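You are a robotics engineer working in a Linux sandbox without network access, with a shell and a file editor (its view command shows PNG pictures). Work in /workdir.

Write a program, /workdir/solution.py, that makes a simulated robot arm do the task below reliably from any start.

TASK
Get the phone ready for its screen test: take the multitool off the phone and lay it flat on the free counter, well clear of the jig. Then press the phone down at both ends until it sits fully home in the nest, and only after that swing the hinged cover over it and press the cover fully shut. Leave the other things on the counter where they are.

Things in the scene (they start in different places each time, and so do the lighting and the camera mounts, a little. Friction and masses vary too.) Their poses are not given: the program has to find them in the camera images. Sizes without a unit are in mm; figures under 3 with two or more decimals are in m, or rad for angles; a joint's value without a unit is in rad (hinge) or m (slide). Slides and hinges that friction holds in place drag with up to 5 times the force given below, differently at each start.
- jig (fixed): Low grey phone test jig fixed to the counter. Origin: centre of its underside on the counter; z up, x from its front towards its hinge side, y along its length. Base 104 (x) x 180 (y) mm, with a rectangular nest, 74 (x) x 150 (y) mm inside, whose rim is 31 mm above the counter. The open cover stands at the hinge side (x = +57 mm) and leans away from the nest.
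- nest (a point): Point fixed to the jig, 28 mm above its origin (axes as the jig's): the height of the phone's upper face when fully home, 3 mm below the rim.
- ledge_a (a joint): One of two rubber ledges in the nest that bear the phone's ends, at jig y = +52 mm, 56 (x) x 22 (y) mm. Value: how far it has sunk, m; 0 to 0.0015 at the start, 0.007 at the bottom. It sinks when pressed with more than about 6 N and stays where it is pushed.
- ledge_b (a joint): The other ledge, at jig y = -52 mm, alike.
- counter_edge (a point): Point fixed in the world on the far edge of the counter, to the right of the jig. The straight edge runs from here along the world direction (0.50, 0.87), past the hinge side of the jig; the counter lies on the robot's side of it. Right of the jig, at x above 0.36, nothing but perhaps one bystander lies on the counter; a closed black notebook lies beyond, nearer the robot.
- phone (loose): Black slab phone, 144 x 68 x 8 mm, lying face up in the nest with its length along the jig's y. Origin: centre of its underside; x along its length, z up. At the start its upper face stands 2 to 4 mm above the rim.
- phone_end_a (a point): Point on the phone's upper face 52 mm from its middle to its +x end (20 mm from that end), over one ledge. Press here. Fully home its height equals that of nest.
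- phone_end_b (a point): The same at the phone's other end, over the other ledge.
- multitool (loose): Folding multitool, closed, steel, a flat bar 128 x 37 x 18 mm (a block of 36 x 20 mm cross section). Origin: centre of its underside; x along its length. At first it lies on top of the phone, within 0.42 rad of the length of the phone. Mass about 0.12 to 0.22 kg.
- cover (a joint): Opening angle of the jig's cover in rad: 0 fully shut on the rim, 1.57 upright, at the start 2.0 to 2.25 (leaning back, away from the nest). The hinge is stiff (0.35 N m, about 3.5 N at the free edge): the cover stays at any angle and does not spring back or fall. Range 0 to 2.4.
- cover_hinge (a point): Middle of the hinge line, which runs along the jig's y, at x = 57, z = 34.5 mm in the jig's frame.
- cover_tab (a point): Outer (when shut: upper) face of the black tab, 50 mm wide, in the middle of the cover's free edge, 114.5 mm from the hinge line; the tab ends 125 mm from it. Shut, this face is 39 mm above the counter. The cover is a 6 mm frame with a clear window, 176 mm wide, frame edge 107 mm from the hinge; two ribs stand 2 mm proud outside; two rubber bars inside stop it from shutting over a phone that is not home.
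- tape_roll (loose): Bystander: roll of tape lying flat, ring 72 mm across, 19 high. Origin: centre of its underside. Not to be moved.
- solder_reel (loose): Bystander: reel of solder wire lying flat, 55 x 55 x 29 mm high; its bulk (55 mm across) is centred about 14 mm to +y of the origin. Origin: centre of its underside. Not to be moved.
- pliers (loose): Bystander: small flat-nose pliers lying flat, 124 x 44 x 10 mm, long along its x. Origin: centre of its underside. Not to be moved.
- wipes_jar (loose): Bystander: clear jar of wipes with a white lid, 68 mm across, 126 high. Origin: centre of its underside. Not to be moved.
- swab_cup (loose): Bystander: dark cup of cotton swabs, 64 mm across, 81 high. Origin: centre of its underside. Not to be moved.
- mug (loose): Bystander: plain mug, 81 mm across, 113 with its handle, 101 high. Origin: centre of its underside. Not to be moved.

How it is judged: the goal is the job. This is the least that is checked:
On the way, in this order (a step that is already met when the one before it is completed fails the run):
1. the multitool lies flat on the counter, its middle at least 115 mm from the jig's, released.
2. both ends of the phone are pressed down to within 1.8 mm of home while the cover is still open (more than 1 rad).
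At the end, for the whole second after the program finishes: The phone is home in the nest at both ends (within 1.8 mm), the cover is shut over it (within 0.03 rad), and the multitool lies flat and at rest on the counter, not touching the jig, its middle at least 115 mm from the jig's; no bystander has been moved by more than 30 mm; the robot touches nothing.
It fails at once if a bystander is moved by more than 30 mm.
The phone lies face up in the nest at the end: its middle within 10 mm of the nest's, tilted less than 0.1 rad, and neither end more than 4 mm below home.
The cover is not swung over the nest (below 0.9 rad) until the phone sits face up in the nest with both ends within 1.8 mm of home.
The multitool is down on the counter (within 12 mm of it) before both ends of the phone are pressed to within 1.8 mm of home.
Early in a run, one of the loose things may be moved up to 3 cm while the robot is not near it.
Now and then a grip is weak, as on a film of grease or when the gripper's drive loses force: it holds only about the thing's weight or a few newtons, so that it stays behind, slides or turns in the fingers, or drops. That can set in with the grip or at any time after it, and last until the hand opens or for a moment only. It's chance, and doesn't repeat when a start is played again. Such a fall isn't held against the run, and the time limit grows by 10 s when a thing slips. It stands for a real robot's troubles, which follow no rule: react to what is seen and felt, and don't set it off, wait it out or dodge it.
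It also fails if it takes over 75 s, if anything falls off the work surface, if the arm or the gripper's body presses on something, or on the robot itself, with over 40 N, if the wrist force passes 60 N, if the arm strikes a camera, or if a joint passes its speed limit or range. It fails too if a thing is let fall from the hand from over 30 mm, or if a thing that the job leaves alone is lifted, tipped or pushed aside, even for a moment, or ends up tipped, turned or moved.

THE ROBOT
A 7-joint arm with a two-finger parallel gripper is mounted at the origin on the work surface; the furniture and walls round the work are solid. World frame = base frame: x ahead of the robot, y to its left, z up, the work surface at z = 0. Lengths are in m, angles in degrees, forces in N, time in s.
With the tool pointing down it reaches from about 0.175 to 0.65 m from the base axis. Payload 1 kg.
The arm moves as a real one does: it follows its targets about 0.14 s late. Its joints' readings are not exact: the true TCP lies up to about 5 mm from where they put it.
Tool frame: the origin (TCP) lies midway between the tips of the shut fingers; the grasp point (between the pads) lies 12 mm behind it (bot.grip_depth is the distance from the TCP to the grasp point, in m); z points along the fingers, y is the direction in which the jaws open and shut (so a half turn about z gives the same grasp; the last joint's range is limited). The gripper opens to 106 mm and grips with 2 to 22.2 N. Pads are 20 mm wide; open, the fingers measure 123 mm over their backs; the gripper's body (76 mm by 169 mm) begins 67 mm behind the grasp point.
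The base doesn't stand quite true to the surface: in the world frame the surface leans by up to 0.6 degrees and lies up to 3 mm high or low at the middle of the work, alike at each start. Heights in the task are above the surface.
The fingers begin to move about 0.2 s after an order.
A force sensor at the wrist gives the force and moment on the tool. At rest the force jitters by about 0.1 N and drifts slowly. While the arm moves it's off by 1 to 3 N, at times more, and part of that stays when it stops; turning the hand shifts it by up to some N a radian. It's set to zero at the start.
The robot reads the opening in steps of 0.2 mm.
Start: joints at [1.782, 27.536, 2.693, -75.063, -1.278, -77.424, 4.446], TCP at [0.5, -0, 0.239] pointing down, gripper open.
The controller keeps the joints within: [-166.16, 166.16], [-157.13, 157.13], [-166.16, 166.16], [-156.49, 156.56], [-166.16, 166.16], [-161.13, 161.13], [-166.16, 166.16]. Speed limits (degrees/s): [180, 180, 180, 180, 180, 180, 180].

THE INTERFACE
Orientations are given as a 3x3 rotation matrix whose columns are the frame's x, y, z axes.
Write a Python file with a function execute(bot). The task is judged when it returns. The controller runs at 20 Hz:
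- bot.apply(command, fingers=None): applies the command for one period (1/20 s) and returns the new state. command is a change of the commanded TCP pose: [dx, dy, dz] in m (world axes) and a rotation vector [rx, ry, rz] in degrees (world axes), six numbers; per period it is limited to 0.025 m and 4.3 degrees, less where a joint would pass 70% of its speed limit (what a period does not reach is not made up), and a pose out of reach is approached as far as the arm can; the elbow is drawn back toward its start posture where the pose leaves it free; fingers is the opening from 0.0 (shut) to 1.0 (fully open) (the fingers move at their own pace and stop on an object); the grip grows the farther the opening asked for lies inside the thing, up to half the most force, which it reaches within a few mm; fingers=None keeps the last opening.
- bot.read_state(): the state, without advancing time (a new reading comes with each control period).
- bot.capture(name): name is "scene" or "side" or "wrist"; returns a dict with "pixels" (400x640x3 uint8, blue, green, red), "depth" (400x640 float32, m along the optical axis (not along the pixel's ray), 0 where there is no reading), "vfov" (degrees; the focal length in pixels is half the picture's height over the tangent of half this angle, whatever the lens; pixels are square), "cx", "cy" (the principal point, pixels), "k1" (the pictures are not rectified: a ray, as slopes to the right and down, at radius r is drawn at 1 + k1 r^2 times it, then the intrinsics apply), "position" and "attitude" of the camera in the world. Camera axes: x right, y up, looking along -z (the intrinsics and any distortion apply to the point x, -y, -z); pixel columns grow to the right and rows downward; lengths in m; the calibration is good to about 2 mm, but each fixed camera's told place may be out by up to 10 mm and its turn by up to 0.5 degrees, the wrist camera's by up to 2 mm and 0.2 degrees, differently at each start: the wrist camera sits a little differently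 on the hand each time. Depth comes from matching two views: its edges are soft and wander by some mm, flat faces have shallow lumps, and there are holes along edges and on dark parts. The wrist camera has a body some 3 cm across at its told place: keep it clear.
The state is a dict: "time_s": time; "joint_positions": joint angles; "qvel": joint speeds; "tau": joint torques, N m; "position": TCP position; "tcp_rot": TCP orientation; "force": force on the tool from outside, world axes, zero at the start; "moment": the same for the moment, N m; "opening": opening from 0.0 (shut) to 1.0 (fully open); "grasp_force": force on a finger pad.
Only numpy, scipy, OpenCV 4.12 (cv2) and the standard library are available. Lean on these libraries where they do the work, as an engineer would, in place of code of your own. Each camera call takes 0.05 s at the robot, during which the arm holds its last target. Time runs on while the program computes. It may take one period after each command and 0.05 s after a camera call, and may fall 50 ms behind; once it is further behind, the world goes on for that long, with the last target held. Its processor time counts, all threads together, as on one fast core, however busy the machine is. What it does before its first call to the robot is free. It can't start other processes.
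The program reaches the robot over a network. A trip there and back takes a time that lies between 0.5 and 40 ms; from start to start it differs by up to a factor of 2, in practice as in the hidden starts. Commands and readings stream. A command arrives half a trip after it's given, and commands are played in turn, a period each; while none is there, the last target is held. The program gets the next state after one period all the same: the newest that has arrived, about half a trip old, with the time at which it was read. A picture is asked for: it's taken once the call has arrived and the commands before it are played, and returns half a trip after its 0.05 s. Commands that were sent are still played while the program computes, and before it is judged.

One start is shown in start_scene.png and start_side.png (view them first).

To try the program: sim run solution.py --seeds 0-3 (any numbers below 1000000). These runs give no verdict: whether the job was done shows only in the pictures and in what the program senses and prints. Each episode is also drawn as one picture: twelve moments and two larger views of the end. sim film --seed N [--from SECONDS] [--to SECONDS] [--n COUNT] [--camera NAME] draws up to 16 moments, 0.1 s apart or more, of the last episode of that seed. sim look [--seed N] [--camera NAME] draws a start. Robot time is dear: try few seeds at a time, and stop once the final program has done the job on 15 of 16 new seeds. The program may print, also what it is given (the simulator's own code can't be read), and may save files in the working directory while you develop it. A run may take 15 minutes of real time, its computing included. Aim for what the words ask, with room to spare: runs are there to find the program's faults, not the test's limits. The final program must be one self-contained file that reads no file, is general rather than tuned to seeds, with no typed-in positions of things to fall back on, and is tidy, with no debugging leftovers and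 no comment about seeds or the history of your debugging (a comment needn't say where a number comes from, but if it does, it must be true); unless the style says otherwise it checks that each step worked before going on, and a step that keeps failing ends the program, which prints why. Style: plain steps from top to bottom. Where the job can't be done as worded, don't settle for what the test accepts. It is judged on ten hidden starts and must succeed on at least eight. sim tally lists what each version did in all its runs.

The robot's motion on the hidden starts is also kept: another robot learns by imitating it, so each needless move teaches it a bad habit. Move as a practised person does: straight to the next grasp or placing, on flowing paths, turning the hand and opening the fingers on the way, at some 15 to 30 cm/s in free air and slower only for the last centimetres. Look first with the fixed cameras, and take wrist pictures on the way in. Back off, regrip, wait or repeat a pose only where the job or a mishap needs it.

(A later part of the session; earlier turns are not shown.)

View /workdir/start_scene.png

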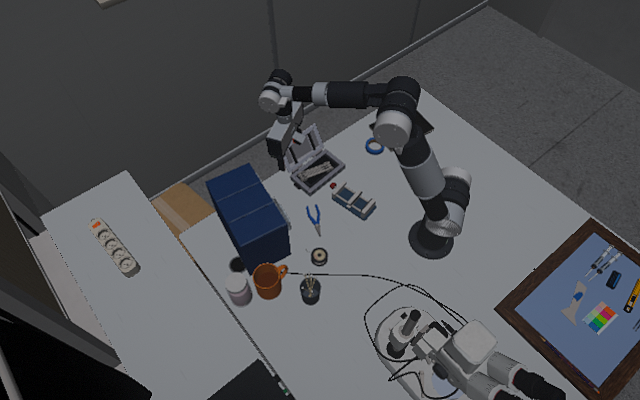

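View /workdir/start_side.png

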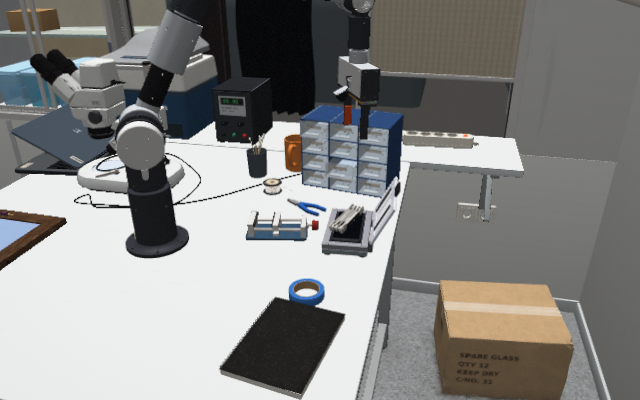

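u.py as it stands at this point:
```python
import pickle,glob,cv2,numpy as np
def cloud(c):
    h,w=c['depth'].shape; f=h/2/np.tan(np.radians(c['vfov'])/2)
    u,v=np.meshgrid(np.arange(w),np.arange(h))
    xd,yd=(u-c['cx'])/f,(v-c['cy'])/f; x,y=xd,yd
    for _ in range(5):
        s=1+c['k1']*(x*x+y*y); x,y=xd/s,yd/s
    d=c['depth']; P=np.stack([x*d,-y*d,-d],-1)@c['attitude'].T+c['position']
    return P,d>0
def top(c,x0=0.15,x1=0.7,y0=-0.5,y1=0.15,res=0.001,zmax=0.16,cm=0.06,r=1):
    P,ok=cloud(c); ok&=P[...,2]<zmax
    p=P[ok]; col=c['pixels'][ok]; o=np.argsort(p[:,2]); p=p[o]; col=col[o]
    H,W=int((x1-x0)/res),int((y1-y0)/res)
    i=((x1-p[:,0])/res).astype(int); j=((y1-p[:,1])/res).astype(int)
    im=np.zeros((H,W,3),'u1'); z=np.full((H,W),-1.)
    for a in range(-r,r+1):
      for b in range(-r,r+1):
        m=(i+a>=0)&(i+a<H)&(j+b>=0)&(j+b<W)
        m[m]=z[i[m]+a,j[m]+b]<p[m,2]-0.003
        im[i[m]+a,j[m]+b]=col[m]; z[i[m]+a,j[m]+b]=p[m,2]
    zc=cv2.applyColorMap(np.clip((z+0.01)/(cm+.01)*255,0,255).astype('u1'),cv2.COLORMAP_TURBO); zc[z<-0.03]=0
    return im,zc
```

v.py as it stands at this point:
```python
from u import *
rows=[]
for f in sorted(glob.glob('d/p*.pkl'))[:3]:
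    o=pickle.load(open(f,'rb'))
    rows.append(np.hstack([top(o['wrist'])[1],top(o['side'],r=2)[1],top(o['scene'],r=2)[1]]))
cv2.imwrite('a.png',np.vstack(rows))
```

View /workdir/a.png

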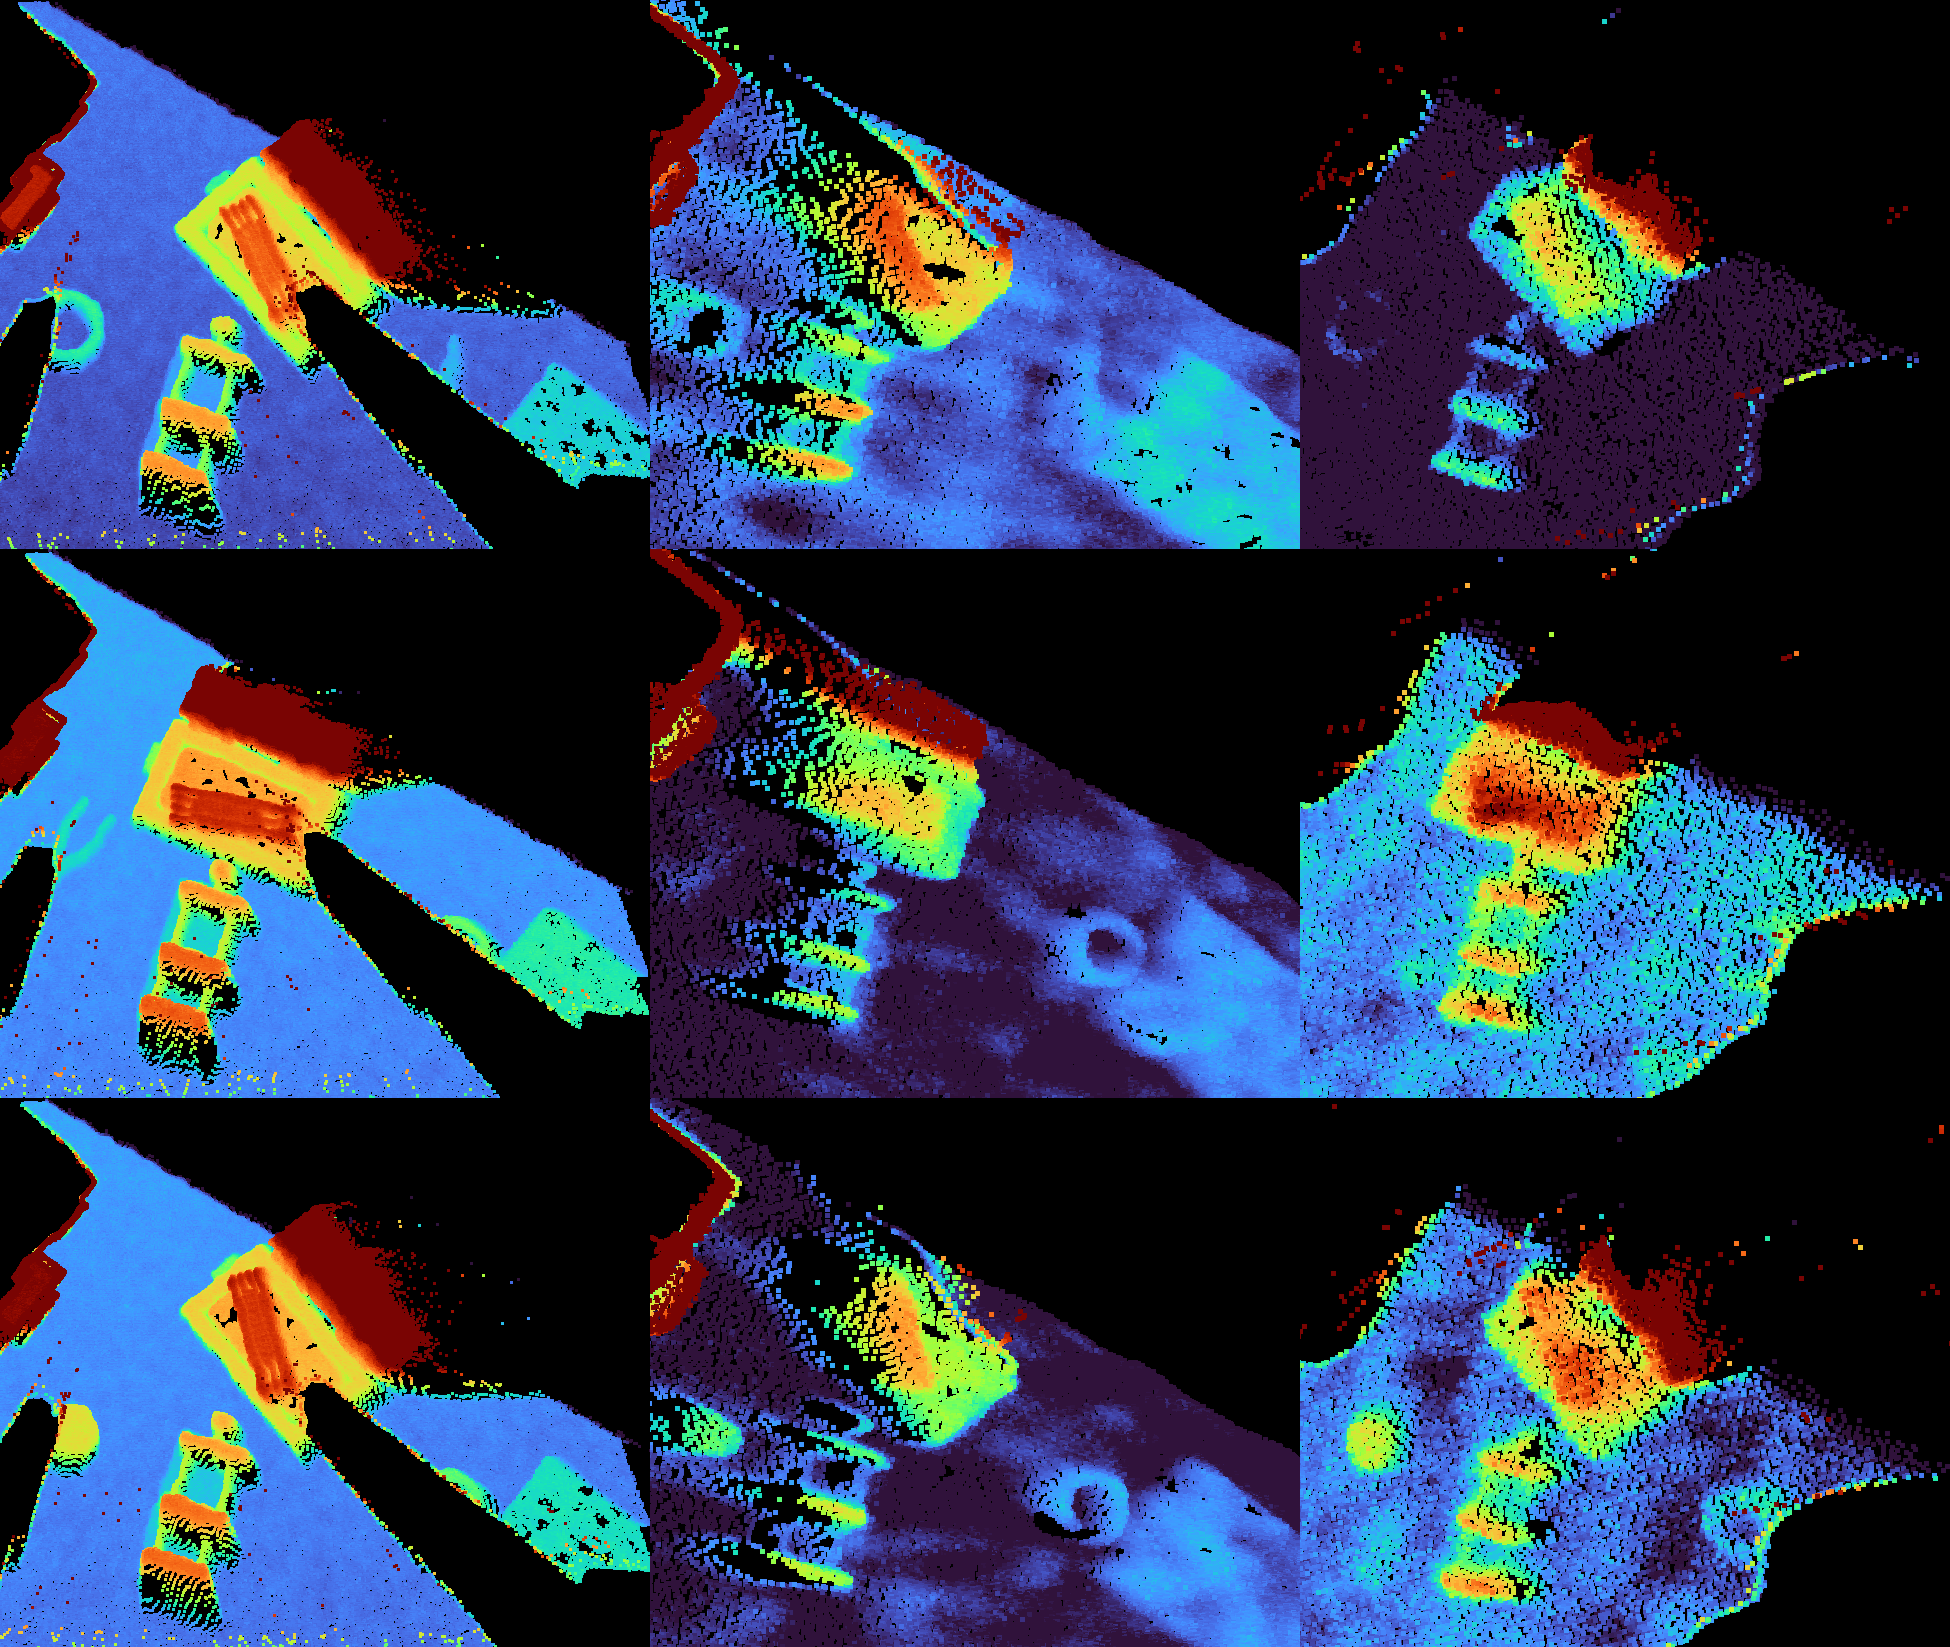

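```bash
cd /workdir; cat > v.py <<'E'
from u import *
rows=[]
for f in sorted(glob.glob('d/p*.pkl')):
    o=pickle.load(open(f,'rb'))
    for n in ('wrist','side','scene'):
        P,ok=cloud(o[n]); p=P[ok]; p=p[(abs(p[:,2])<.03)&(p[:,0]>.1)&(p[:,0]<.7)&(abs(p[:,1]+.1)<.35)]
        c=np.array([0,0,np.median(p[:,2])]); A=np.c_[p[:,0]-.45,p[:,1]+.11,np.ones(len(p))]
        for t in (.012,.008,.005,.004,.003):
            m=abs(A@c-p[:,2])<t*(1 if n=='wrist' else 2); c=np.linalg.lstsq(A[m],p[m,2],rcond=None)[0]
        print(n,(c*1000).round(1),np.std((A@c-p[:,2])[m]).round(4))
    a=cv2.resize(o['wrist']['pixels'][80:320,300:640],None,fx=2.5,fy=2.5,interpolation=cv2.INTER_CUBIC)
    b=cv2.resize(o['side']['pixels'][60:300,280:450],None,fx=2.5,fy=2.5,interpolation=cv2.INTER_CUBIC)
    c=top(o['wrist'],.3,.6,-.26,.04,res=.0005,r=1,cm=.07)[1]
    rows.append(np.hstack([a,b,cv2.resize(c,(600,600))]))
cv2.imwrite('a.png',np.vstack(rows[1:3]))
E
python3 v.py
```

View /workdir/a.png

```text
wrist [10.3 -2.4 -1.5] 0.0009
side [12.5  4.3  0. ] 0.0028
scene [ 10.7   5.5 -20.2] 0.0031
wrist [9.3 0.7 4.2] 0.0009
side [  9.9 -13.9  -9. ] 0.0028
scene [ 7.9 -9.   6.2] 0.003
wrist [9.5 2.1 2.5] 0.0009
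side [ -3.3   0.2 -10.2] 0.0029
scene [ 0.3  5.5 -1.6] 0.0031
wrist [ 9.7 -0.2  2.5] 0.0009
side [ 2.6 -6.1 -4.3] 0.0029
scene [10.5  4.7 -2.4] 0.0031
```

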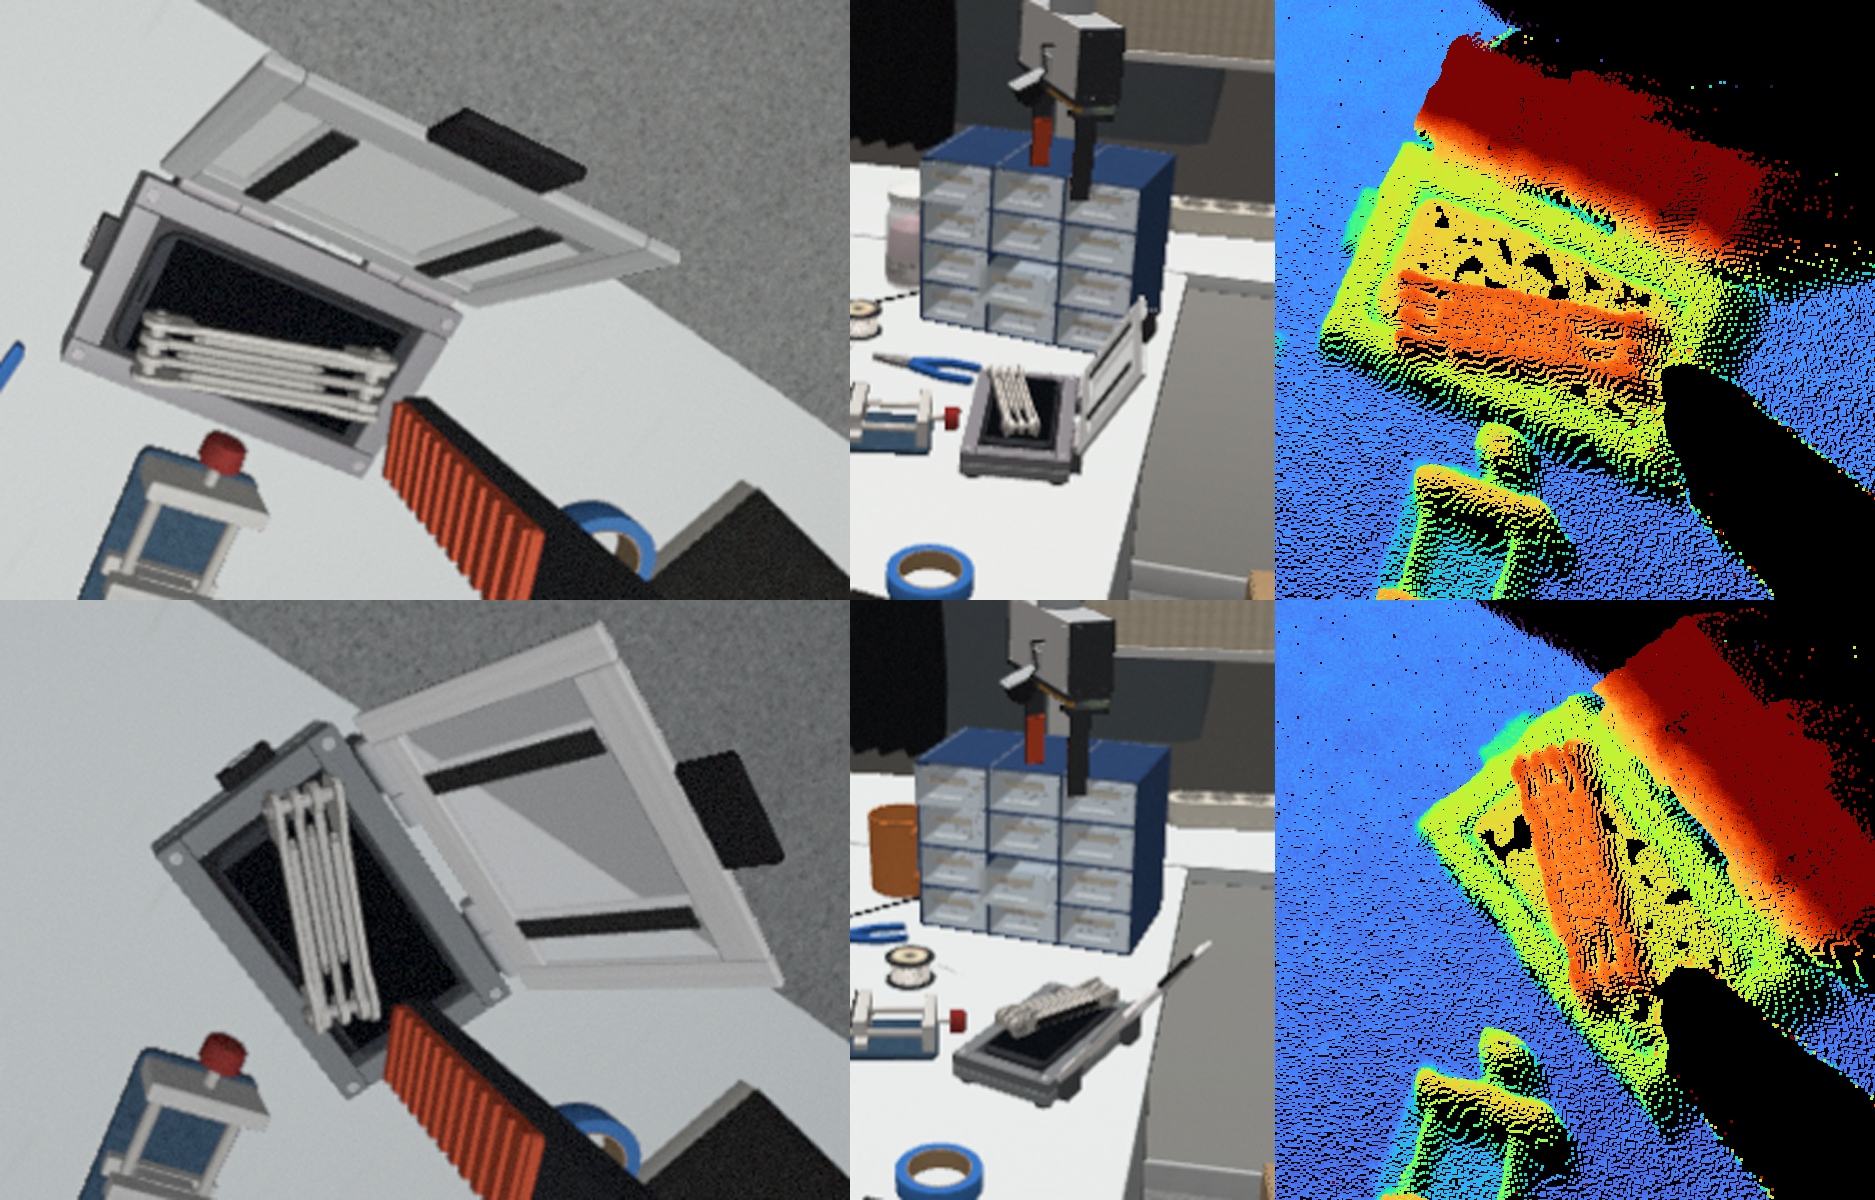

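```bash
cd /workdir; cat > solution.py <<'E'
"""Clear the multitool off the phone, press the phone home and shut the jig's cover.

Lengths are in m, angles in rad, forces in N. A "height" is measured from the counter.
"""
from types import SimpleNamespace

import cv2
import numpy as np
from scipy.spatial.transform import Rotation

cv2.setNumThreads(1)

# The things.
JIG_SIZE = (0.104, 0.180)
RIM, HOME, PHONE_PROUD = 0.031, 0.028, 0.035
PRESS_Y = 0.052
HINGE_X, HINGE_Z = 0.057, 0.0345
TAB_END, TAB_PUSH, TAB_FACE = 0.125, 0.112, 0.0045
BAR_LENGTH, BAR_WIDTH, BAR_THICK = 0.128, 0.037, 0.019

# The hand.
MAX_OPENING, PAD_HALF = 0.106, 0.010
BODY_HALF, BODY_BACK = (0.038, 0.0845), 0.079
OPEN = 0.066 / MAX_OPENING

# The motion.
DT = 0.05
SPEED, ACCEL = 0.27, 0.9
TURN_SPEED, TURN_ACCEL = 1.35, 5.0
UP = np.array([0.0, 0.0, 1.0])
TRIES = 4

# A map of the counter within the arm's reach; rows run along x, columns along y.
CELL = 0.002
MAP_ORIGIN = np.array([0.10, -0.52])
MAP_SHAPE = (300, 360)
MAP_XY = MAP_ORIGIN + CELL * np.moveaxis(np.indices(MAP_SHAPE), 0, -1).astype(np.float32)


class StepFailed(Exception):
    """A step of the job cannot be completed."""


# ---------------------------------------------------------------- geometry

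def heading(yaw):
    return np.array([np.cos(yaw), np.sin(yaw)])


def in_frame(xy, origin, yaw):
    """Coordinates of world points along and across the direction `yaw`."""
    d = xy - origin
    return d @ heading(yaw), d @ heading(yaw + np.pi / 2)


def nearest_half_turn(yaw, reference):
    return reference + (yaw - reference + np.pi / 2) % np.pi - np.pi / 2


def pointing_down(yaw):
    return Rotation.from_euler("xz", [np.pi, yaw])


def limited(vector, most):
    return vector * min(1.0, most / max(np.linalg.norm(vector), 1e-12))


def cells(xy):
    """Index into the map for world points."""
    ij = np.clip(np.rint((xy - MAP_ORIGIN) / CELL).astype(int), 0, np.array(MAP_SHAPE) - 1)
    return ij[..., 0], ij[..., 1]


# ---------------------------------------------------------------- seeing

class View:
    """One picture as points (xy, height) over the counter plane that is fitted in it."""

    rays = {}

    def __init__(self, bot, camera):
        shot = bot.capture(camera)
        self.pixels, depth = shot["pixels"], shot["depth"]
        self.eye, self.attitude = shot["position"], shot["attitude"]
        self.focal = depth.shape[0] / 2 / np.tan(np.radians(shot["vfov"]) / 2)
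        self.centre, self.k1 = np.array([shot["cx"], shot["cy"]]), shot["k1"]
        if camera not in View.rays:
            drawn = ((np.dstack(np.indices(depth.shape)[::-1]) - self.centre) / self.focal).astype(np.float32)
            ray = drawn
            for _ in range(3):
                ray = drawn / (1 + np.float32(self.k1) * (ray[..., :1] ** 2 + ray[..., 1:] ** 2))
            View.rays[camera] = np.dstack([ray[..., 0], -ray[..., 1], -np.ones_like(depth)])
        points = cv2.transform(View.rays[camera] * depth[..., None], np.c_[self.attitude, self.eye])
        self.xy = points[..., :2]
        self.plane = self.fit_counter(points[::5, ::5][depth[::5, ::5] > 0])
        self.height = cv2.transform(points, np.array([[*-self.plane[:2], 1, -self.plane[2]]]))
        self.height[depth == 0] = np.nan
        self.smooth = cv2.morphologyEx(np.where(depth > 0, depth, cv2.dilate(depth, None)),
                                       cv2.MORPH_GRADIENT, None) < 0.025 * depth

    @staticmethod
    def fit_counter(points):
        near = np.all(np.abs(points - [0.4, -0.15, 0.0]) < [0.35, 0.4, 0.04], axis=1)
        if near.sum() < 200:
            raise StepFailed("the counter is not in the picture")
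        terms, z = np.c_[points[near, :2], np.ones(near.sum())], points[near, 2]
        plane = np.array([0.0, 0.0, np.percentile(z, 35)])
        for band in (0.010, 0.007, 0.005, 0.004):
            flat = np.abs(terms @ plane - z) < band
            plane = np.linalg.lstsq(terms[flat], z[flat], rcond=None)[0]
        return plane

    def point(self, xy, height):
        """World point at a height above the counter."""
        return np.array([*xy, xy @ self.plane[:2] + self.plane[2] + height])

    def mapped(self, image, height):
        """What `image` shows along the rays through the map's cells at a height; NaN if unseen."""
        lift = np.array([[1, 0, 0], [0, 1, 0], [*self.plane[:2], self.plane[2] + height]])
        lift[:, 2] -= self.eye
        x, y, z = cv2.split(cv2.transform(MAP_XY.astype(np.float32), self.attitude.T @ lift))
        x, y = -x / z, y / z
        r2 = x * x + y * y
        scale = np.where((r2 < 2) & (z < 0), self.focal * (1 + self.k1 * r2), 1e6)
        u, v = (x * scale + self.centre[0]).astype(np.float32), (y * scale + self.centre[1]).astype(np.float32)
        return cv2.remap(image.astype(np.float32), u, v, cv2.INTER_NEAREST, borderValue=np.nan)

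    def relief(self, wanted=True):
        """Map of the greatest height seen in each cell, up to that of the open cover."""
        use = self.smooth & (self.height > 0.004) & (self.height < 0.13) & wanted
        top = np.zeros(MAP_SHAPE, np.float32)
        np.maximum.at(top, cells(self.xy[use]), self.height[use])
        return top


def rim_votes(view):
    """Map that is +1 where something is level with the jig's rim, -1 where there is less."""
    height = view.mapped(view.height, RIM)
    return (np.abs(height - RIM) < 0.009).astype(np.float32) - (height < RIM - 0.009)


def match_base(votes, around, radius, yaws):
    """Centre and yaw of the rectangle of the jig's size that best explains the votes."""
    votes = cv2.GaussianBlur(votes, (0, 0), 1.0)
    size = 2 * int((radius + 0.11) / CELL) + 1
    inner = tuple(int(side / CELL) | 1 for side in JIG_SIZE[::-1])
    outer = (inner[0] + 8, inner[1] + 8)
    best = (-np.inf, None, None)
    for yaw in yaws:
        axes = np.c_[heading(yaw + np.pi / 2), heading(yaw)]
        to_map = np.c_[axes, (around - MAP_ORIGIN) / CELL - axes.sum(1) * (size // 2)]
        patch = cv2.warpAffine(votes, to_map[::-1], (size, size), flags=cv2.INTER_LINEAR | cv2.WARP_INVERSE_MAP)
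        score = (2 * cv2.boxFilter(patch, -1, inner, normalize=False, borderType=cv2.BORDER_CONSTANT)
                 - cv2.boxFilter(patch, -1, outer, normalize=False, borderType=cv2.BORDER_CONSTANT))
        _, peak, _, where = cv2.minMaxLoc(score)
        if peak > best[0]:
            best = (peak, MAP_ORIGIN + CELL * (to_map @ [*where, 1]), yaw)
    if best[0] < 0.25 * inner[0] * inner[1]:
        raise StepFailed("the jig is not to be seen")
    return best[1:]


def cover_angle(view, centre, yaw):
    """Opening angle of the cover of a jig with this pose, and the number of points that show it."""
    height = view.height[::2, ::2]
    x, y = in_frame(view.xy[::2, ::2], centre, yaw)
    out, up = HINGE_X - x, height - HINGE_Z
    angle, radius = np.arctan2(up, out), np.hypot(out, up)
    seen = view.smooth[::2, ::2] & (np.abs(y) < 0.08) & (np.abs(radius - 0.08) < 0.025) & (np.abs(angle - 2) < 0.6)
    if not seen.any():
        return np.nan, 0
    return np.median(angle[seen]) + 0.02, seen.sum()


def find_jig(scene, wrist):
    votes = rim_votes(wrist)
    votes = np.where(votes == 0, 0.3 * rim_votes(scene), votes)
    centre, yaw = match_base(votes, MAP_XY.mean((0, 1)), 0.2, np.radians(np.arange(-90, 90, 6)))
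    centre, yaw = match_base(votes, centre, 0.015, yaw + np.radians(np.arange(-5, 5.1, 0.5)))
    yaw = max((yaw, yaw - np.copysign(np.pi, yaw)), key=lambda a: cover_angle(wrist, centre, a)[1])
    cover, support = cover_angle(wrist, centre, yaw)
    if support < 100:
        raise StepFailed("the jig's open cover is not to be seen")
    return SimpleNamespace(centre=centre, yaw=yaw, cover=cover, view=wrist)


def jig_point(jig, x, y, height):
    return jig.view.point(jig.centre + x * heading(jig.yaw) + y * heading(jig.yaw + np.pi / 2), height)


def scenery(view, jig):
    """Map of the heights of everything but the multitool."""
    ground = cv2.dilate(view.relief(), None, iterations=2)
    x, y = in_frame(MAP_XY, jig.centre, jig.yaw)
    ground[(np.abs(x) < JIG_SIZE[0] / 2 + 0.006) & (np.abs(y) < JIG_SIZE[1] / 2 + 0.006)] = PHONE_PROUD - 0.002
    ground[(x > HINGE_X) & (x < HINGE_X + 0.09) & (np.abs(y) < 0.095)] = 1.0
    return ground


def find_bar(view, ground):
    """The multitool, as a steel-coloured bar that stands out of the scenery; None if there is none."""
    _, saturation, value = cv2.split(cv2.cvtColor(view.pixels, cv2.COLOR_BGR2HSV))
    use = view.smooth & (view.height > 0.011) & (view.height < 0.085) & (saturation < 90) & (value > 50)
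    xy, height = view.xy[use], view.height[use]
    raised = height > ground[cells(xy)] + 0.011
    xy, height = xy[raised], height[raised]
    mask = np.zeros(MAP_SHAPE, np.uint8)
    mask[cells(xy)] = 1
    mask = cv2.morphologyEx(cv2.morphologyEx(mask, cv2.MORPH_CLOSE, None), cv2.MORPH_OPEN, None, iterations=2)
    _, labels, stats, _ = cv2.connectedComponentsWithStats(mask)
    label_of = labels[cells(xy)]
    for label in 1 + np.argsort(-stats[1:, cv2.CC_STAT_AREA])[:4]:
        bar = measure_bar(xy[label_of == label], height[label_of == label])
        if bar and 0.095 < bar.length < 0.145 and 0.014 < bar.width < 0.050:
            return bar
    return None


def measure_bar(xy, height):
    """Middle, size, direction, slope and height of the upper face of a bar-shaped set of points."""
    if len(xy) < 150:
        return None
    dx, dy, *middle = cv2.fitLine(xy, cv2.DIST_L2, 0, 0.01, 0.01).ravel()
    along, _ = in_frame(xy, middle, np.arctan2(dy, dx))
    face = np.ones(len(xy), bool)
    for _ in range(3):
        line = np.polyfit(along[face], height[face], 1)
        face = height > np.polyval(line, along) - 0.004
    centre, (length, width), degrees = cv2.minAreaRect(xy[face])
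    if length < width:
        length, width, degrees = width, length, degrees + 90
    centre, yaw = np.array(centre), np.radians(degrees)
    slope, top = np.polyfit(in_frame(xy[face], centre, yaw)[0], height[face], 1)
    return SimpleNamespace(centre=centre, yaw=yaw, length=length, width=width, top=top, slope=np.arctan(slope))


def gap_to_jig(xy, jig):
    x, y = in_frame(xy, jig.centre, jig.yaw)
    return np.hypot(np.maximum(np.abs(x) - JIG_SIZE[0] / 2, 0), np.maximum(np.abs(y) - JIG_SIZE[1] / 2, 0))


def find_free_spot(side, wrist, jig, start, start_yaw):
    """Centre and yaw for the multitool on bare counter, right of the jig, with room all round."""
    grey = cv2.GaussianBlur(cv2.cvtColor(side.pixels, cv2.COLOR_BGR2GRAY), (3, 3), 0)
    level = np.abs(side.height) < 0.012
    white = np.median(grey[level])
    plain = (cv2.morphologyEx(grey, cv2.MORPH_GRADIENT, None) < 0.09 * white) & (grey > 0.6 * white)
    bare = side.mapped(plain & (level | np.isnan(side.height)), 0.0) == 1
    bare &= ~(np.abs(wrist.mapped(wrist.height, 0.0) - 0.025) < 0.02) & (gap_to_jig(MAP_XY, jig) > 0.01)
    bare = cv2.medianBlur(bare.astype(np.uint8), 3)
    room = CELL * cv2.distanceTransform(np.pad(bare, 1), cv2.DIST_L2, 5)[1:-1, 1:-1]
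    tall = cv2.morphologyEx((side.relief() > 0.07).astype(np.uint8), cv2.MORPH_CLOSE, None)
    tall = cv2.morphologyEx(tall, cv2.MORPH_OPEN, None)
    headroom = CELL * cv2.distanceTransform(1 - tall, cv2.DIST_L2, 5)

    spots = MAP_XY[::4, ::4].reshape(-1, 2)
    spots = spots[(room[cells(spots)] > 0.04) & (headroom[cells(spots)] > 0.11) & (spots[:, 1] < jig.centre[1])
                  & (np.abs(np.linalg.norm(spots, axis=1) - 0.42) < 0.16)
                  & (np.linalg.norm(spots - jig.centre, axis=1) > 0.16)]
    # Discs of radius BAR_WIDTH / 2 that cover the multitool and the open fingers.
    discs = np.array([(s, 0) for s in np.linspace(-0.053, 0.053, 7)] + [(0, -0.027), (0, 0.027)])
    best = (np.inf, None, None)
    for turn in np.radians(np.arange(-90, 46, 15)) if len(spots) else ():
        yaw = start_yaw + turn
        outline = spots[:, None] + discs @ np.array([heading(yaw), heading(yaw + np.pi / 2)])
        margin = room[cells(outline)].min(1) - BAR_WIDTH / 2
        cost = np.linalg.norm(spots - start, axis=1) + 0.04 * abs(turn) + 6 * np.maximum(0.045 - margin, 0)
        cost[margin < 0.02] = np.inf
        if cost.min() < best[0]:
            best = (cost.min(), spots[cost.argmin()], yaw)
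    if best[1] is None:
        raise StepFailed("there is no free place on the counter for the multitool")
    return best[1:]
E
cat > v.py <<'E'
from u import *
import solution as S, time
class B:
    def __init__(s,o): s.o=o
    def capture(s,n): return s.o[n]
def proj(v,p):
    q=v.attitude.T@(p-v.eye); x,y=-q[0]/q[2],q[1]/q[2]; k=v.focal*(1+v.k1*(x*x+y*y)); return np.array([x*k,y*k])+v.centre
def rect(im,v,c,yaw,a,b,h,col,sc):
    pts=[proj(v,v.point(c+sx*a/2*S.heading(yaw)+sy*b/2*S.heading(yaw+np.pi/2),h)) for sx,sy in((1,1),(1,-1),(-1,-1),(-1,1))]
    cv2.polylines(im,[((np.array(pts)+.5)*sc*16).astype('i4')],True,col,1,cv2.LINE_AA,4)
def draw(v,jig,bar=None,spot=None,sc=2):
    im=cv2.resize(v.pixels,None,fx=sc,fy=sc,interpolation=cv2.INTER_CUBIC)
    rect(im,v,jig.centre,jig.yaw,.104,.18,.031,(0,255,0),sc)
    t=jig.cover; rect(im,v,jig.centre+S.heading(jig.yaw)*(.057-.125*np.cos(t)),jig.yaw,.001,.05,.0345+.125*np.sin(t),(0,255,255),sc)
    if bar: rect(im,v,bar.centre,bar.yaw,.128,.037,bar.top,(0,0,255),sc)
    if spot: rect(im,v,spot[0],spot[1],.128,.037,0,(255,0,255),sc)
    return im
if __name__=='__main__':
  rows=[]
  for f in sorted(glob.glob('d/p*.pkl')):
    b=B(pickle.load(open(f,'rb'))); T=[time.process_time()]
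    tk=lambda:T.append(time.process_time())
    sc=S.View(b,'scene');tk(); w=S.View(b,'wrist');tk(); sd=S.View(b,'side');tk()
    jig=S.find_jig(sc,w);tk(); g=S.scenery(w,jig);tk(); bar=S.find_bar(w,g);tk()
    spot=S.find_free_spot(sd,w,jig,bar.centre,S.nearest_half_turn(bar.yaw,jig.yaw+np.pi/2));tk()
    print(jig.centre,np.degrees(jig.yaw),jig.cover,bar,S.in_frame(bar.centre,jig.centre,jig.yaw),spot,(np.diff(T)*1000).round())
    rows.append(np.hstack([draw(w,jig,bar,spot)[150:,500:],draw(sd,jig,bar,spot)[150:,200:900]]))
  cv2.imwrite('a.png',np.vstack([np.hstack(rows[:2]),np.hstack(rows[2:])]))
E
python3 v.py
```

View /workdir/a.png

```text
[ 0.44210241 -0.12219041] -48.00000000000001 2.11510311256628 namespace(centre=array([ 0.45229784, -0.10847187]), yaw=np.float64(0.45237160013774813), length=0.09970016032457352, width=0.03402981907129288, top=np.float64(0.047329033106397723), slope=np.float64(0.0073979272948646434)) (np.float64(-0.0033727908409789944), np.float64(0.01675616901953317)) (array([ 0.22      , -0.16799997]), np.float64(0.4523716001377478)) [70. 15. 13. 28.  2.  2.  9.]
[ 0.45022304 -0.08528868] -22.500000000000004 2.0632068759850664 namespace(centre=array([ 0.43674451, -0.08055446]), yaw=np.float64(1.3971917795514652), length=0.12163031846284866, width=0.03374575823545456, top=np.float64(0.0478954374940521), slope=np.float64(0.006995859311772636)) (np.float64(-0.014264244780964908), np.float64(-0.0007841578434909598)) (array([ 0.22800001, -0.18399997]), np.float64(0.8735930039531666)) [ 5.  3.  5. 28.  2.  2.  9.]
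[ 0.45325259 -0.12560707] -50.5 2.212833760082114 namespace(centre=array([ 0.47820058, -0.10763635]), yaw=np.float64(0.2825383220244644), length=0.09793326258659363, width=0.034735869616270065, top=np.float64(0.04807143336983749), slope=np.float64(0.015393175552563268)) (np.float64(0.0020022234125242904), np.float64(0.0306812737922702)) (array([ 0.22      , -0.16799997]), np.float64(0.2825383220244644)) [ 2.  3.  5. 27.  2.  2.  8.]
[ 0.44178475 -0.09466435] -21.0 2.22267324964864 namespace(centre=array([ 0.43119079, -0.09109186]), yaw=np.float64(1.5410711879718682), length=0.12264277040958405, width=0.03472829982638359, top=np.float64(0.04757904571879773), slope=np.float64(-0.0019806065505047336)) (np.float64(-0.011170585714894512), np.float64(-0.0004613304855398648)) (array([ 0.212     , -0.19199999]), np.float64(1.0174724123735692)) [ 3.  3.  5. 28.  2.  2.  9.]
```

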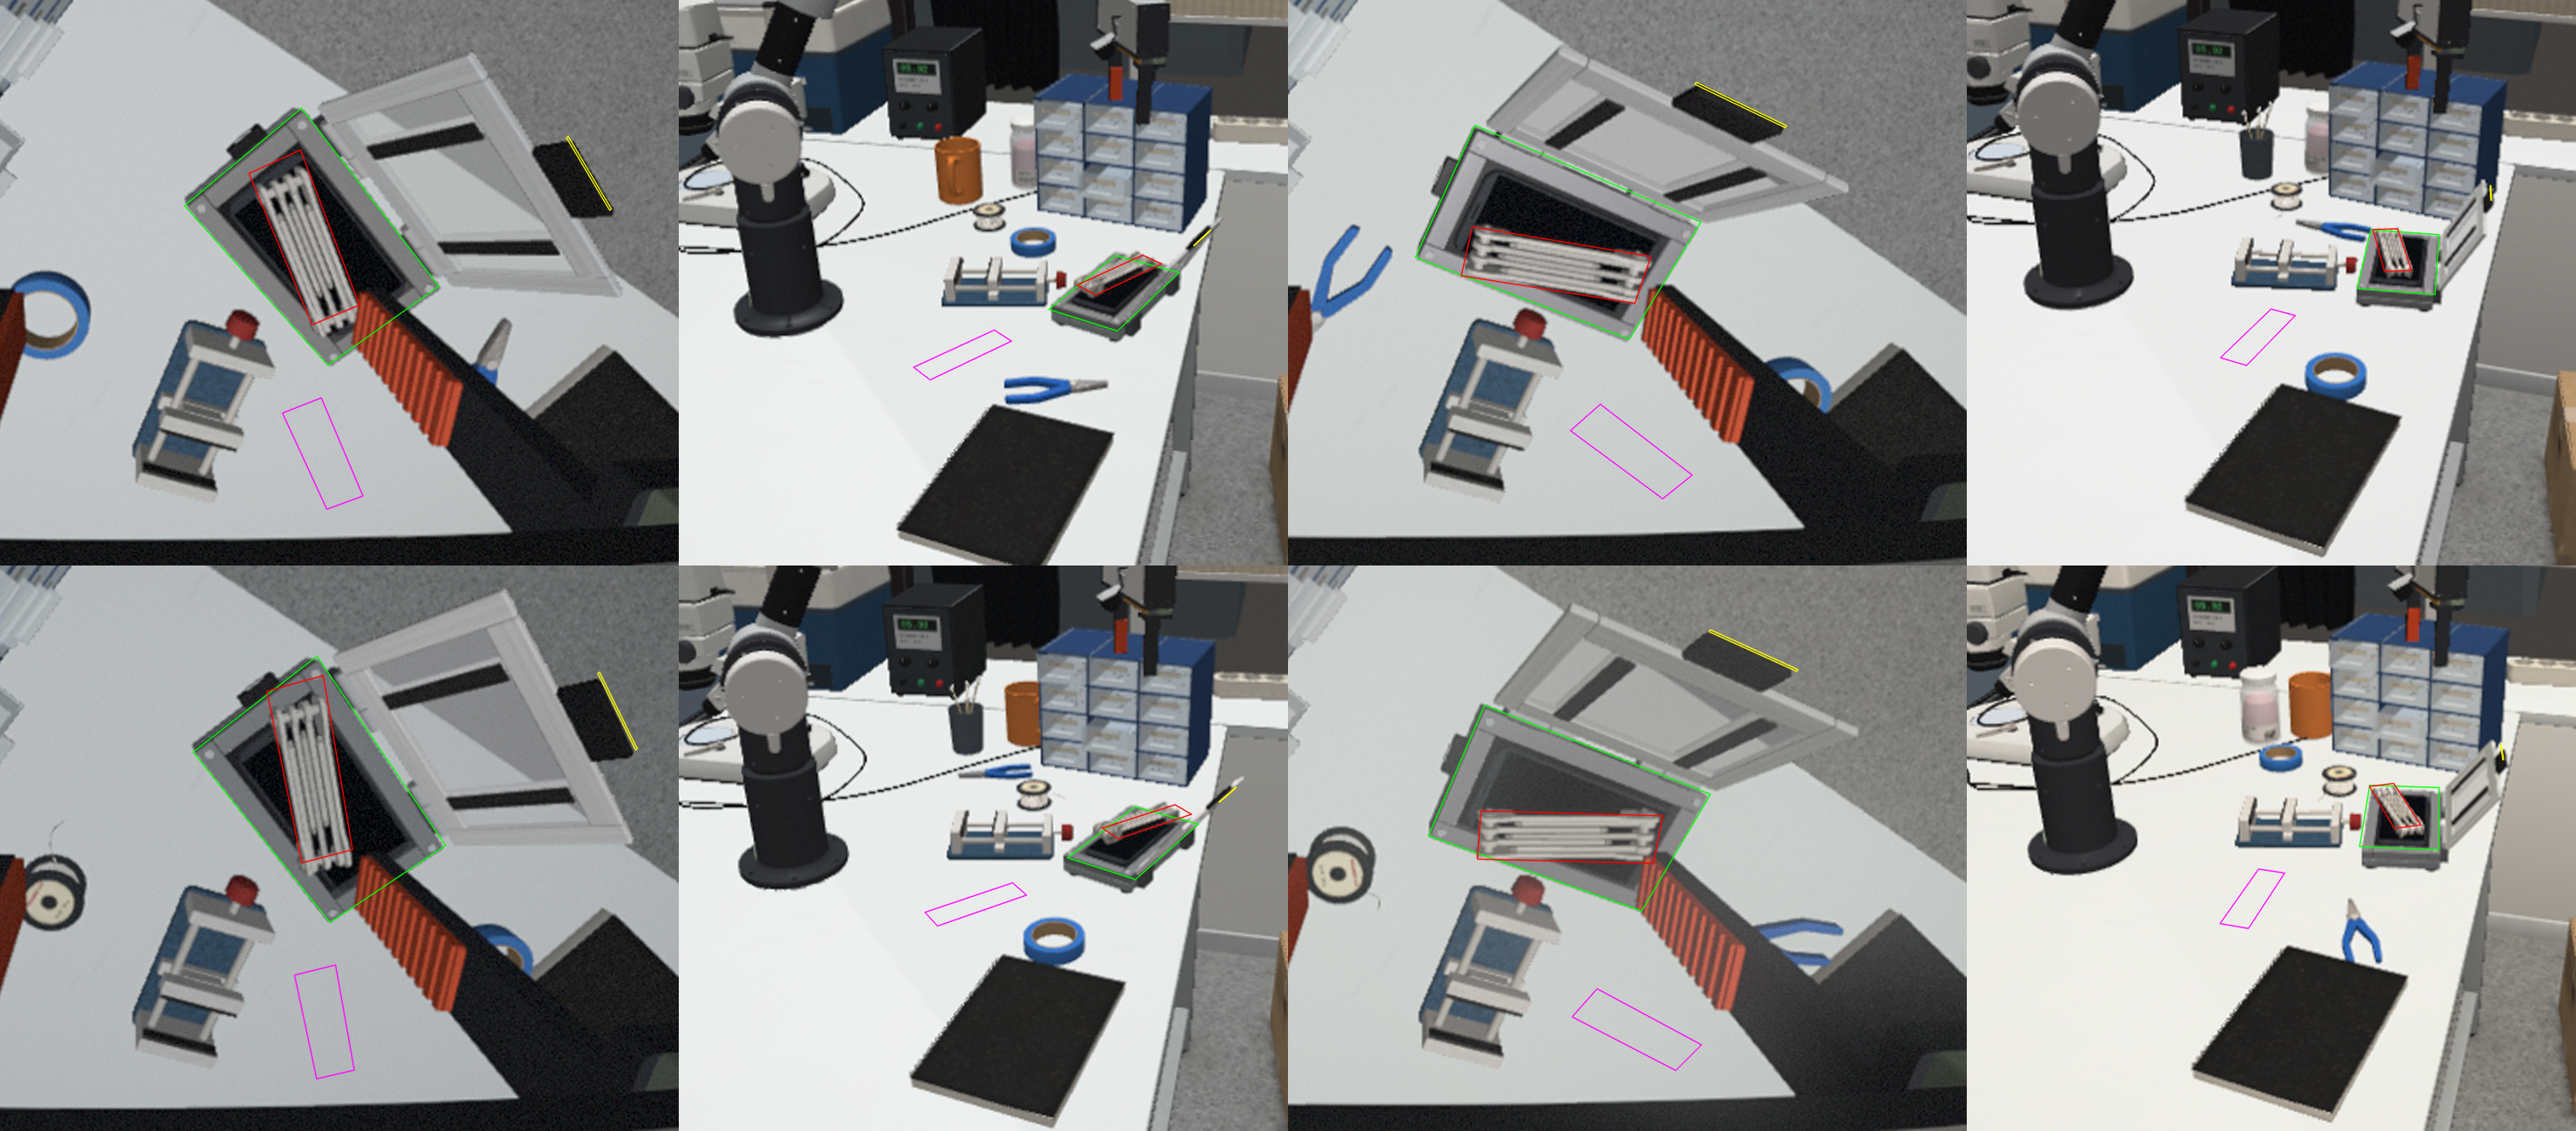

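```bash
cd /workdir; python3 - <<'E'
s=open('solution.py').read()
s=s.replace("= PHONE_PROUD - 0.002","= RIM").replace("(view.height > 0.011)","(view.height > 0.008)").replace("ground[cells(xy)] + 0.011","ground[cells(xy)] + 0.008")
s=s.replace("np.polyval(line, along) - 0.004","np.polyval(line, along) - 0.005").replace("0.128, 0.037, 0.019","0.128, 0.037, 0.014")
s+='''

# ---------------------------------------------------------------- moving

class Arm:
    """Steers the commanded pose with bounded speed and acceleration, so that moves flow into each other."""

    def __init__(self, bot):
        self.bot = bot
        self.state = bot.read_state()
        self.position = self.state["position"].copy()
        self.rotation = Rotation.from_matrix(self.state["tcp_rot"])
        self.velocity, self.spin = np.zeros(3), np.zeros(3)
        self.fingers = 1.0

    @property
    def opening(self):
        return self.state["opening"] * MAX_OPENING

    @property
    def yaw(self):
        x_axis = self.rotation.apply([1, 0, 0])
        return np.arctan2(x_axis[1], x_axis[0])

    def step(self, velocity=(0, 0, 0), spin=(0, 0, 0)):
        self.velocity, self.spin = np.array(velocity, float), np.array(spin, float)
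        self.position = self.position + self.velocity * DT
        self.rotation = Rotation.from_rotvec(self.spin * DT) * self.rotation
        self.state = self.bot.apply([*self.velocity * DT, *np.degrees(self.spin * DT)], self.fingers)

    def move(self, goal, rotation=None, speed=SPEED, blend=0.0, end_speed=0.0, until=None):
        """Go to a pose, or hand over to the next move `blend` short of it. False if `until` stopped it."""
        rotation = self.rotation if rotation is None else rotation
        while True:
            way, turn = goal - self.position, (rotation * self.rotation.inv()).as_rotvec()
            distance, angle = np.linalg.norm(way), np.linalg.norm(turn)
            if distance <= max(blend, end_speed * DT, 2e-4) and angle <= max(6 * blend, 0.01):
                return True
            if until and until():
                return False
            pace = min(speed, np.sqrt(end_speed ** 2 + 1.2 * ACCEL * distance))
            rate = min(TURN_SPEED, np.sqrt(1.2 * TURN_ACCEL * angle))
            time_left = max(distance / max(pace, 1e-6), angle / max(rate, 1e-6), DT)
            self.step(self.velocity + limited(way / time_left - self.velocity, ACCEL * DT),
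                      self.spin + limited(turn / time_left - self.spin, TURN_ACCEL * DT))

    def stop(self):
        while np.any(self.velocity) or np.any(self.spin):
            self.step(self.velocity - limited(self.velocity, 1.5 * ACCEL * DT),
                      self.spin - limited(self.spin, 1.5 * TURN_ACCEL * DT))

    def push_down(self, force, lowest, speed=0.03, gain=0.0008):
        """Go down, slower as the force grows, until it reaches `force`. False if `lowest` is passed first."""
        zero = self.state["force"][2]
        for _ in range(int(8 / DT)):
            felt = self.state["force"][2] - zero
            if felt > force:
                self.step()
                return True
            if self.state["position"][2] < lowest:
                break
            self.step(-UP * min(speed, gain * (force + 3 - felt)))
        self.step()
        return False

    def work_fingers(self, fingers):
        """Open or shut the fingers and wait until they have come to rest."""
        self.fingers = fingers
        openings = []
        while len(openings) < 7 or (np.ptp(openings[-3:]) > 0.0005 and len(openings) < 40):
            self.step()
            openings.append(self.opening)


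# ---------------------------------------------------------------- the steps

def grasp_pose(bar, view, jig, hand_yaw):
    """Pose that straddles the multitool's middle, leaning just enough for the hand to miss the open cover."""
    yaw = nearest_half_turn(bar.yaw, hand_yaw)
    sign = np.cos(yaw - bar.yaw)
    point = view.point(bar.centre, bar.top - BAR_THICK + 0.004)
    upright = pointing_down(yaw) * Rotation.from_euler("y", sign * bar.slope)
    corners = np.array([(i * BODY_HALF[0], j * BODY_HALF[1], -BODY_BACK) for i in (-1, 1) for j in (-1, 1)])
    away = np.sign(np.sin(yaw - jig.yaw))
    for lean in np.radians(np.arange(0, 13, 2)):
        rotation = upright * Rotation.from_euler("x", -away * lean)
        goal = point + UP * 0.02 * np.sin(lean)
        body = goal + rotation.apply(corners) - jig_point(jig, HINGE_X, 0, HINGE_Z)
        x, y = in_frame(body[:, :2], 0, jig.yaw)
        if np.abs(y).min() > 0.11 or np.max(x * np.sin(jig.cover) + body[:, 2] * np.cos(jig.cover)) < -0.011:
            break
    print('lean',np.degrees(lean),np.max(x * np.sin(jig.cover) + body[:, 2] * np.cos(jig.cover)))
    return goal, rotation


def execute(bot):
    arm = Arm(bot)
    scene, view = View(bot, "scene"), View(bot, "wrist")
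    jig = find_jig(scene, view)
    ground = scenery(view, jig)
    bar = find_bar(view, ground)
    print(jig.centre, np.degrees(jig.yaw), jig.cover, view.plane, bar)
    goal, rot = grasp_pose(bar, view, jig, jig.yaw + np.pi / 2)
    arm.fingers = OPEN
    arm.move(goal + UP * 0.07, rot, blend=0.03)
    view = View(bot, "wrist")
    bar = find_bar(view, ground)
    print(view.plane, bar)
    goal, rot = grasp_pose(bar, view, jig, arm.yaw)
    arm.move(goal + UP * 0.03, rot, blend=0.008, end_speed=0.1)
    arm.move(goal, rot, speed=0.1)
    arm.fingers = 0.0
    arm.step()
    spot, yaw = find_free_spot(View(bot, "side"), view, jig, bar.centre, arm.yaw)
    View(bot, "wrist")
    arm.work_fingers(0.0)
    arm.move(goal + UP * 0.06, blend=0.03, end_speed=0.15)
    arm.move(view.point(spot, 0.08), pointing_down(yaw), blend=0.04, end_speed=0.1)
    arm.move(view.point(spot, 0.018), pointing_down(yaw), end_speed=0.03)
    arm.push_down(5, view.point(spot, -0.008)[2], gain=0.004)
    arm.work_fingers(OPEN)
    arm.move(view.point(spot, 0.08), blend=0.025, end_speed=0.15)
    v = View(bot, "wrist")
    print(v.plane, find_bar(v, ground))
    arm.fingers = 0.0
    down = pointing_down(jig.yaw)
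    jig.view = view
    for y in (-PRESS_Y, PRESS_Y):
        arm.move(jig_point(jig, 0, y, 0.06), down, blend=0.015, end_speed=0.08)
        arm.move(jig_point(jig, 0, y, 0.042), down, end_speed=0.03)
        print(arm.push_down(35, jig_point(jig, 0, y, 0.015)[2], gain=0.0004), arm.state['position'], jig_point(jig, 0, y, HOME))
        arm.move(jig_point(jig, 0, y, 0.055), blend=0.01, end_speed=0.1)
    arm.move(jig_point(jig, 0, 0, 0.12))
    View(bot, "wrist")
    for _ in range(8): arm.step()
    View(bot, "wrist")
'''
open('solution.py','w').write(s)
E
cat > wrap.txt <<'E'


_execute = execute
def execute(bot):
    import pickle, time, traceback
    class W:
        grip_depth = bot.grip_depth
        def __init__(s): s.log=[]; s.pics=[]; s.cmd=bot.read_state()['position'].copy(); s.hook=globals().get('HOOK')
        def read_state(s): return bot.read_state()
        def apply(s,c,fingers=None):
            if s.hook: c,fingers=s.hook(s,c,fingers)
            st=bot.apply(c,fingers); s.cmd=s.cmd+np.array(c[:3]); s.log.append((s.cmd,fingers,st)); return st
        def capture(s,n):
            o=bot.capture(n); s.pics.append((n,bot.read_state()['time_s'],o)); return o
    w=W()
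    try: _execute(w)
    except Exception: print(traceback.format_exc())
    key='%05d'%(abs(w.pics[0][2]['position'][0])*1e7%1e5); print('LOG',key,'t=%.1f'%bot.read_state()['time_s'])
    pickle.dump((w.log,w.pics),open('/workdir/d/r%s.pkl'%key,'wb'))
E
cat > go <<'E'
#!/bin/bash
cat solution.py $2 wrap.txt > dev.py; sim run dev.py --seeds $1
E
cat > lg.py <<'E'
import pickle,sys,numpy as np
np.set_printoptions(precision=1,suppress=True,linewidth=200,floatmode='fixed')
log,pics=pickle.load(open('d/r%s.pkl'%sys.argv[1],'rb')); a,b,k=float(sys.argv[2]),float(sys.argv[3]),int(sys.argv[4])
print([(n,round(t,2)) for n,t,_ in pics])
for c,f,s in log[::k]:
    if a<=s['time_s']<=b: print('%.2f'%s['time_s'],c*1e3,(s['position']-c)*1e3,'z%.2f'%(s['position'][2]*1e3),'F',s['force'],'o%.1f g%.1f'%(s['opening']*106,s['grasp_force']),'qv%.0f'%abs(s['qvel']).max())
E
chmod +x go; ./go 3
```

```text
seed 3: ran (17.37 s, 0.07 s of it while the program computed)
  peaks (forces smoothed over 0.04 s; joint_speed as a share of its limit): {'wrist_N': 37.94, 'joint_speed': 0.52}
  printed:
    [ 0.44943684 -0.08705151] -22.000000000000004 2.063168735421431 [0.00888963 0.00095489 0.00024422] namespace(centre=array([ 0.43597916, -0.08119265]), yaw=np.float64(1.3957526072983863), length=0.1233019307255745, width=0.03533081337809563, top=np.float64(0.04790116180476393), slope=np.float64(0.0017876847321107643))
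    lean 0.0 -0.02199826927904558
    [ 0.00896874 -0.00245387 -0.00064661] namespace(centre=array([ 0.44032222, -0.07087335]), yaw=np.float64(1.3780901234748175), length=0.09912028908729553, width=0.032735712826251984, top=np.float64(0.04701284637572732), slope=np.float64(0.021874047692589032))
    lean 0.0 -0.02085524866345116
    [ 0.00811324 -0.00324383 -0.00226654] namespace(centre=array([ 0.1904376 , -0.19027983]), yaw=np.float64(1.3765578737416404), length=0.0951508954167366, width=0.03236257657408714, top=np.float64(0.013802087036288466), slope=np.float64(0.02343074385457385))
    True [ 0.43012073 -0.13735158  0.02917678] [ 0.4299573  -0.13526507  0.03154149]
    True [ 0.46954673 -0.03963952  0.0290767 ] [ 0.46891639 -0.03883795  0.03165429]
    LOG 07233 t=16.1
seed 3 drawn, picture: /workdir/pics/film_5_3.png
1 run
```

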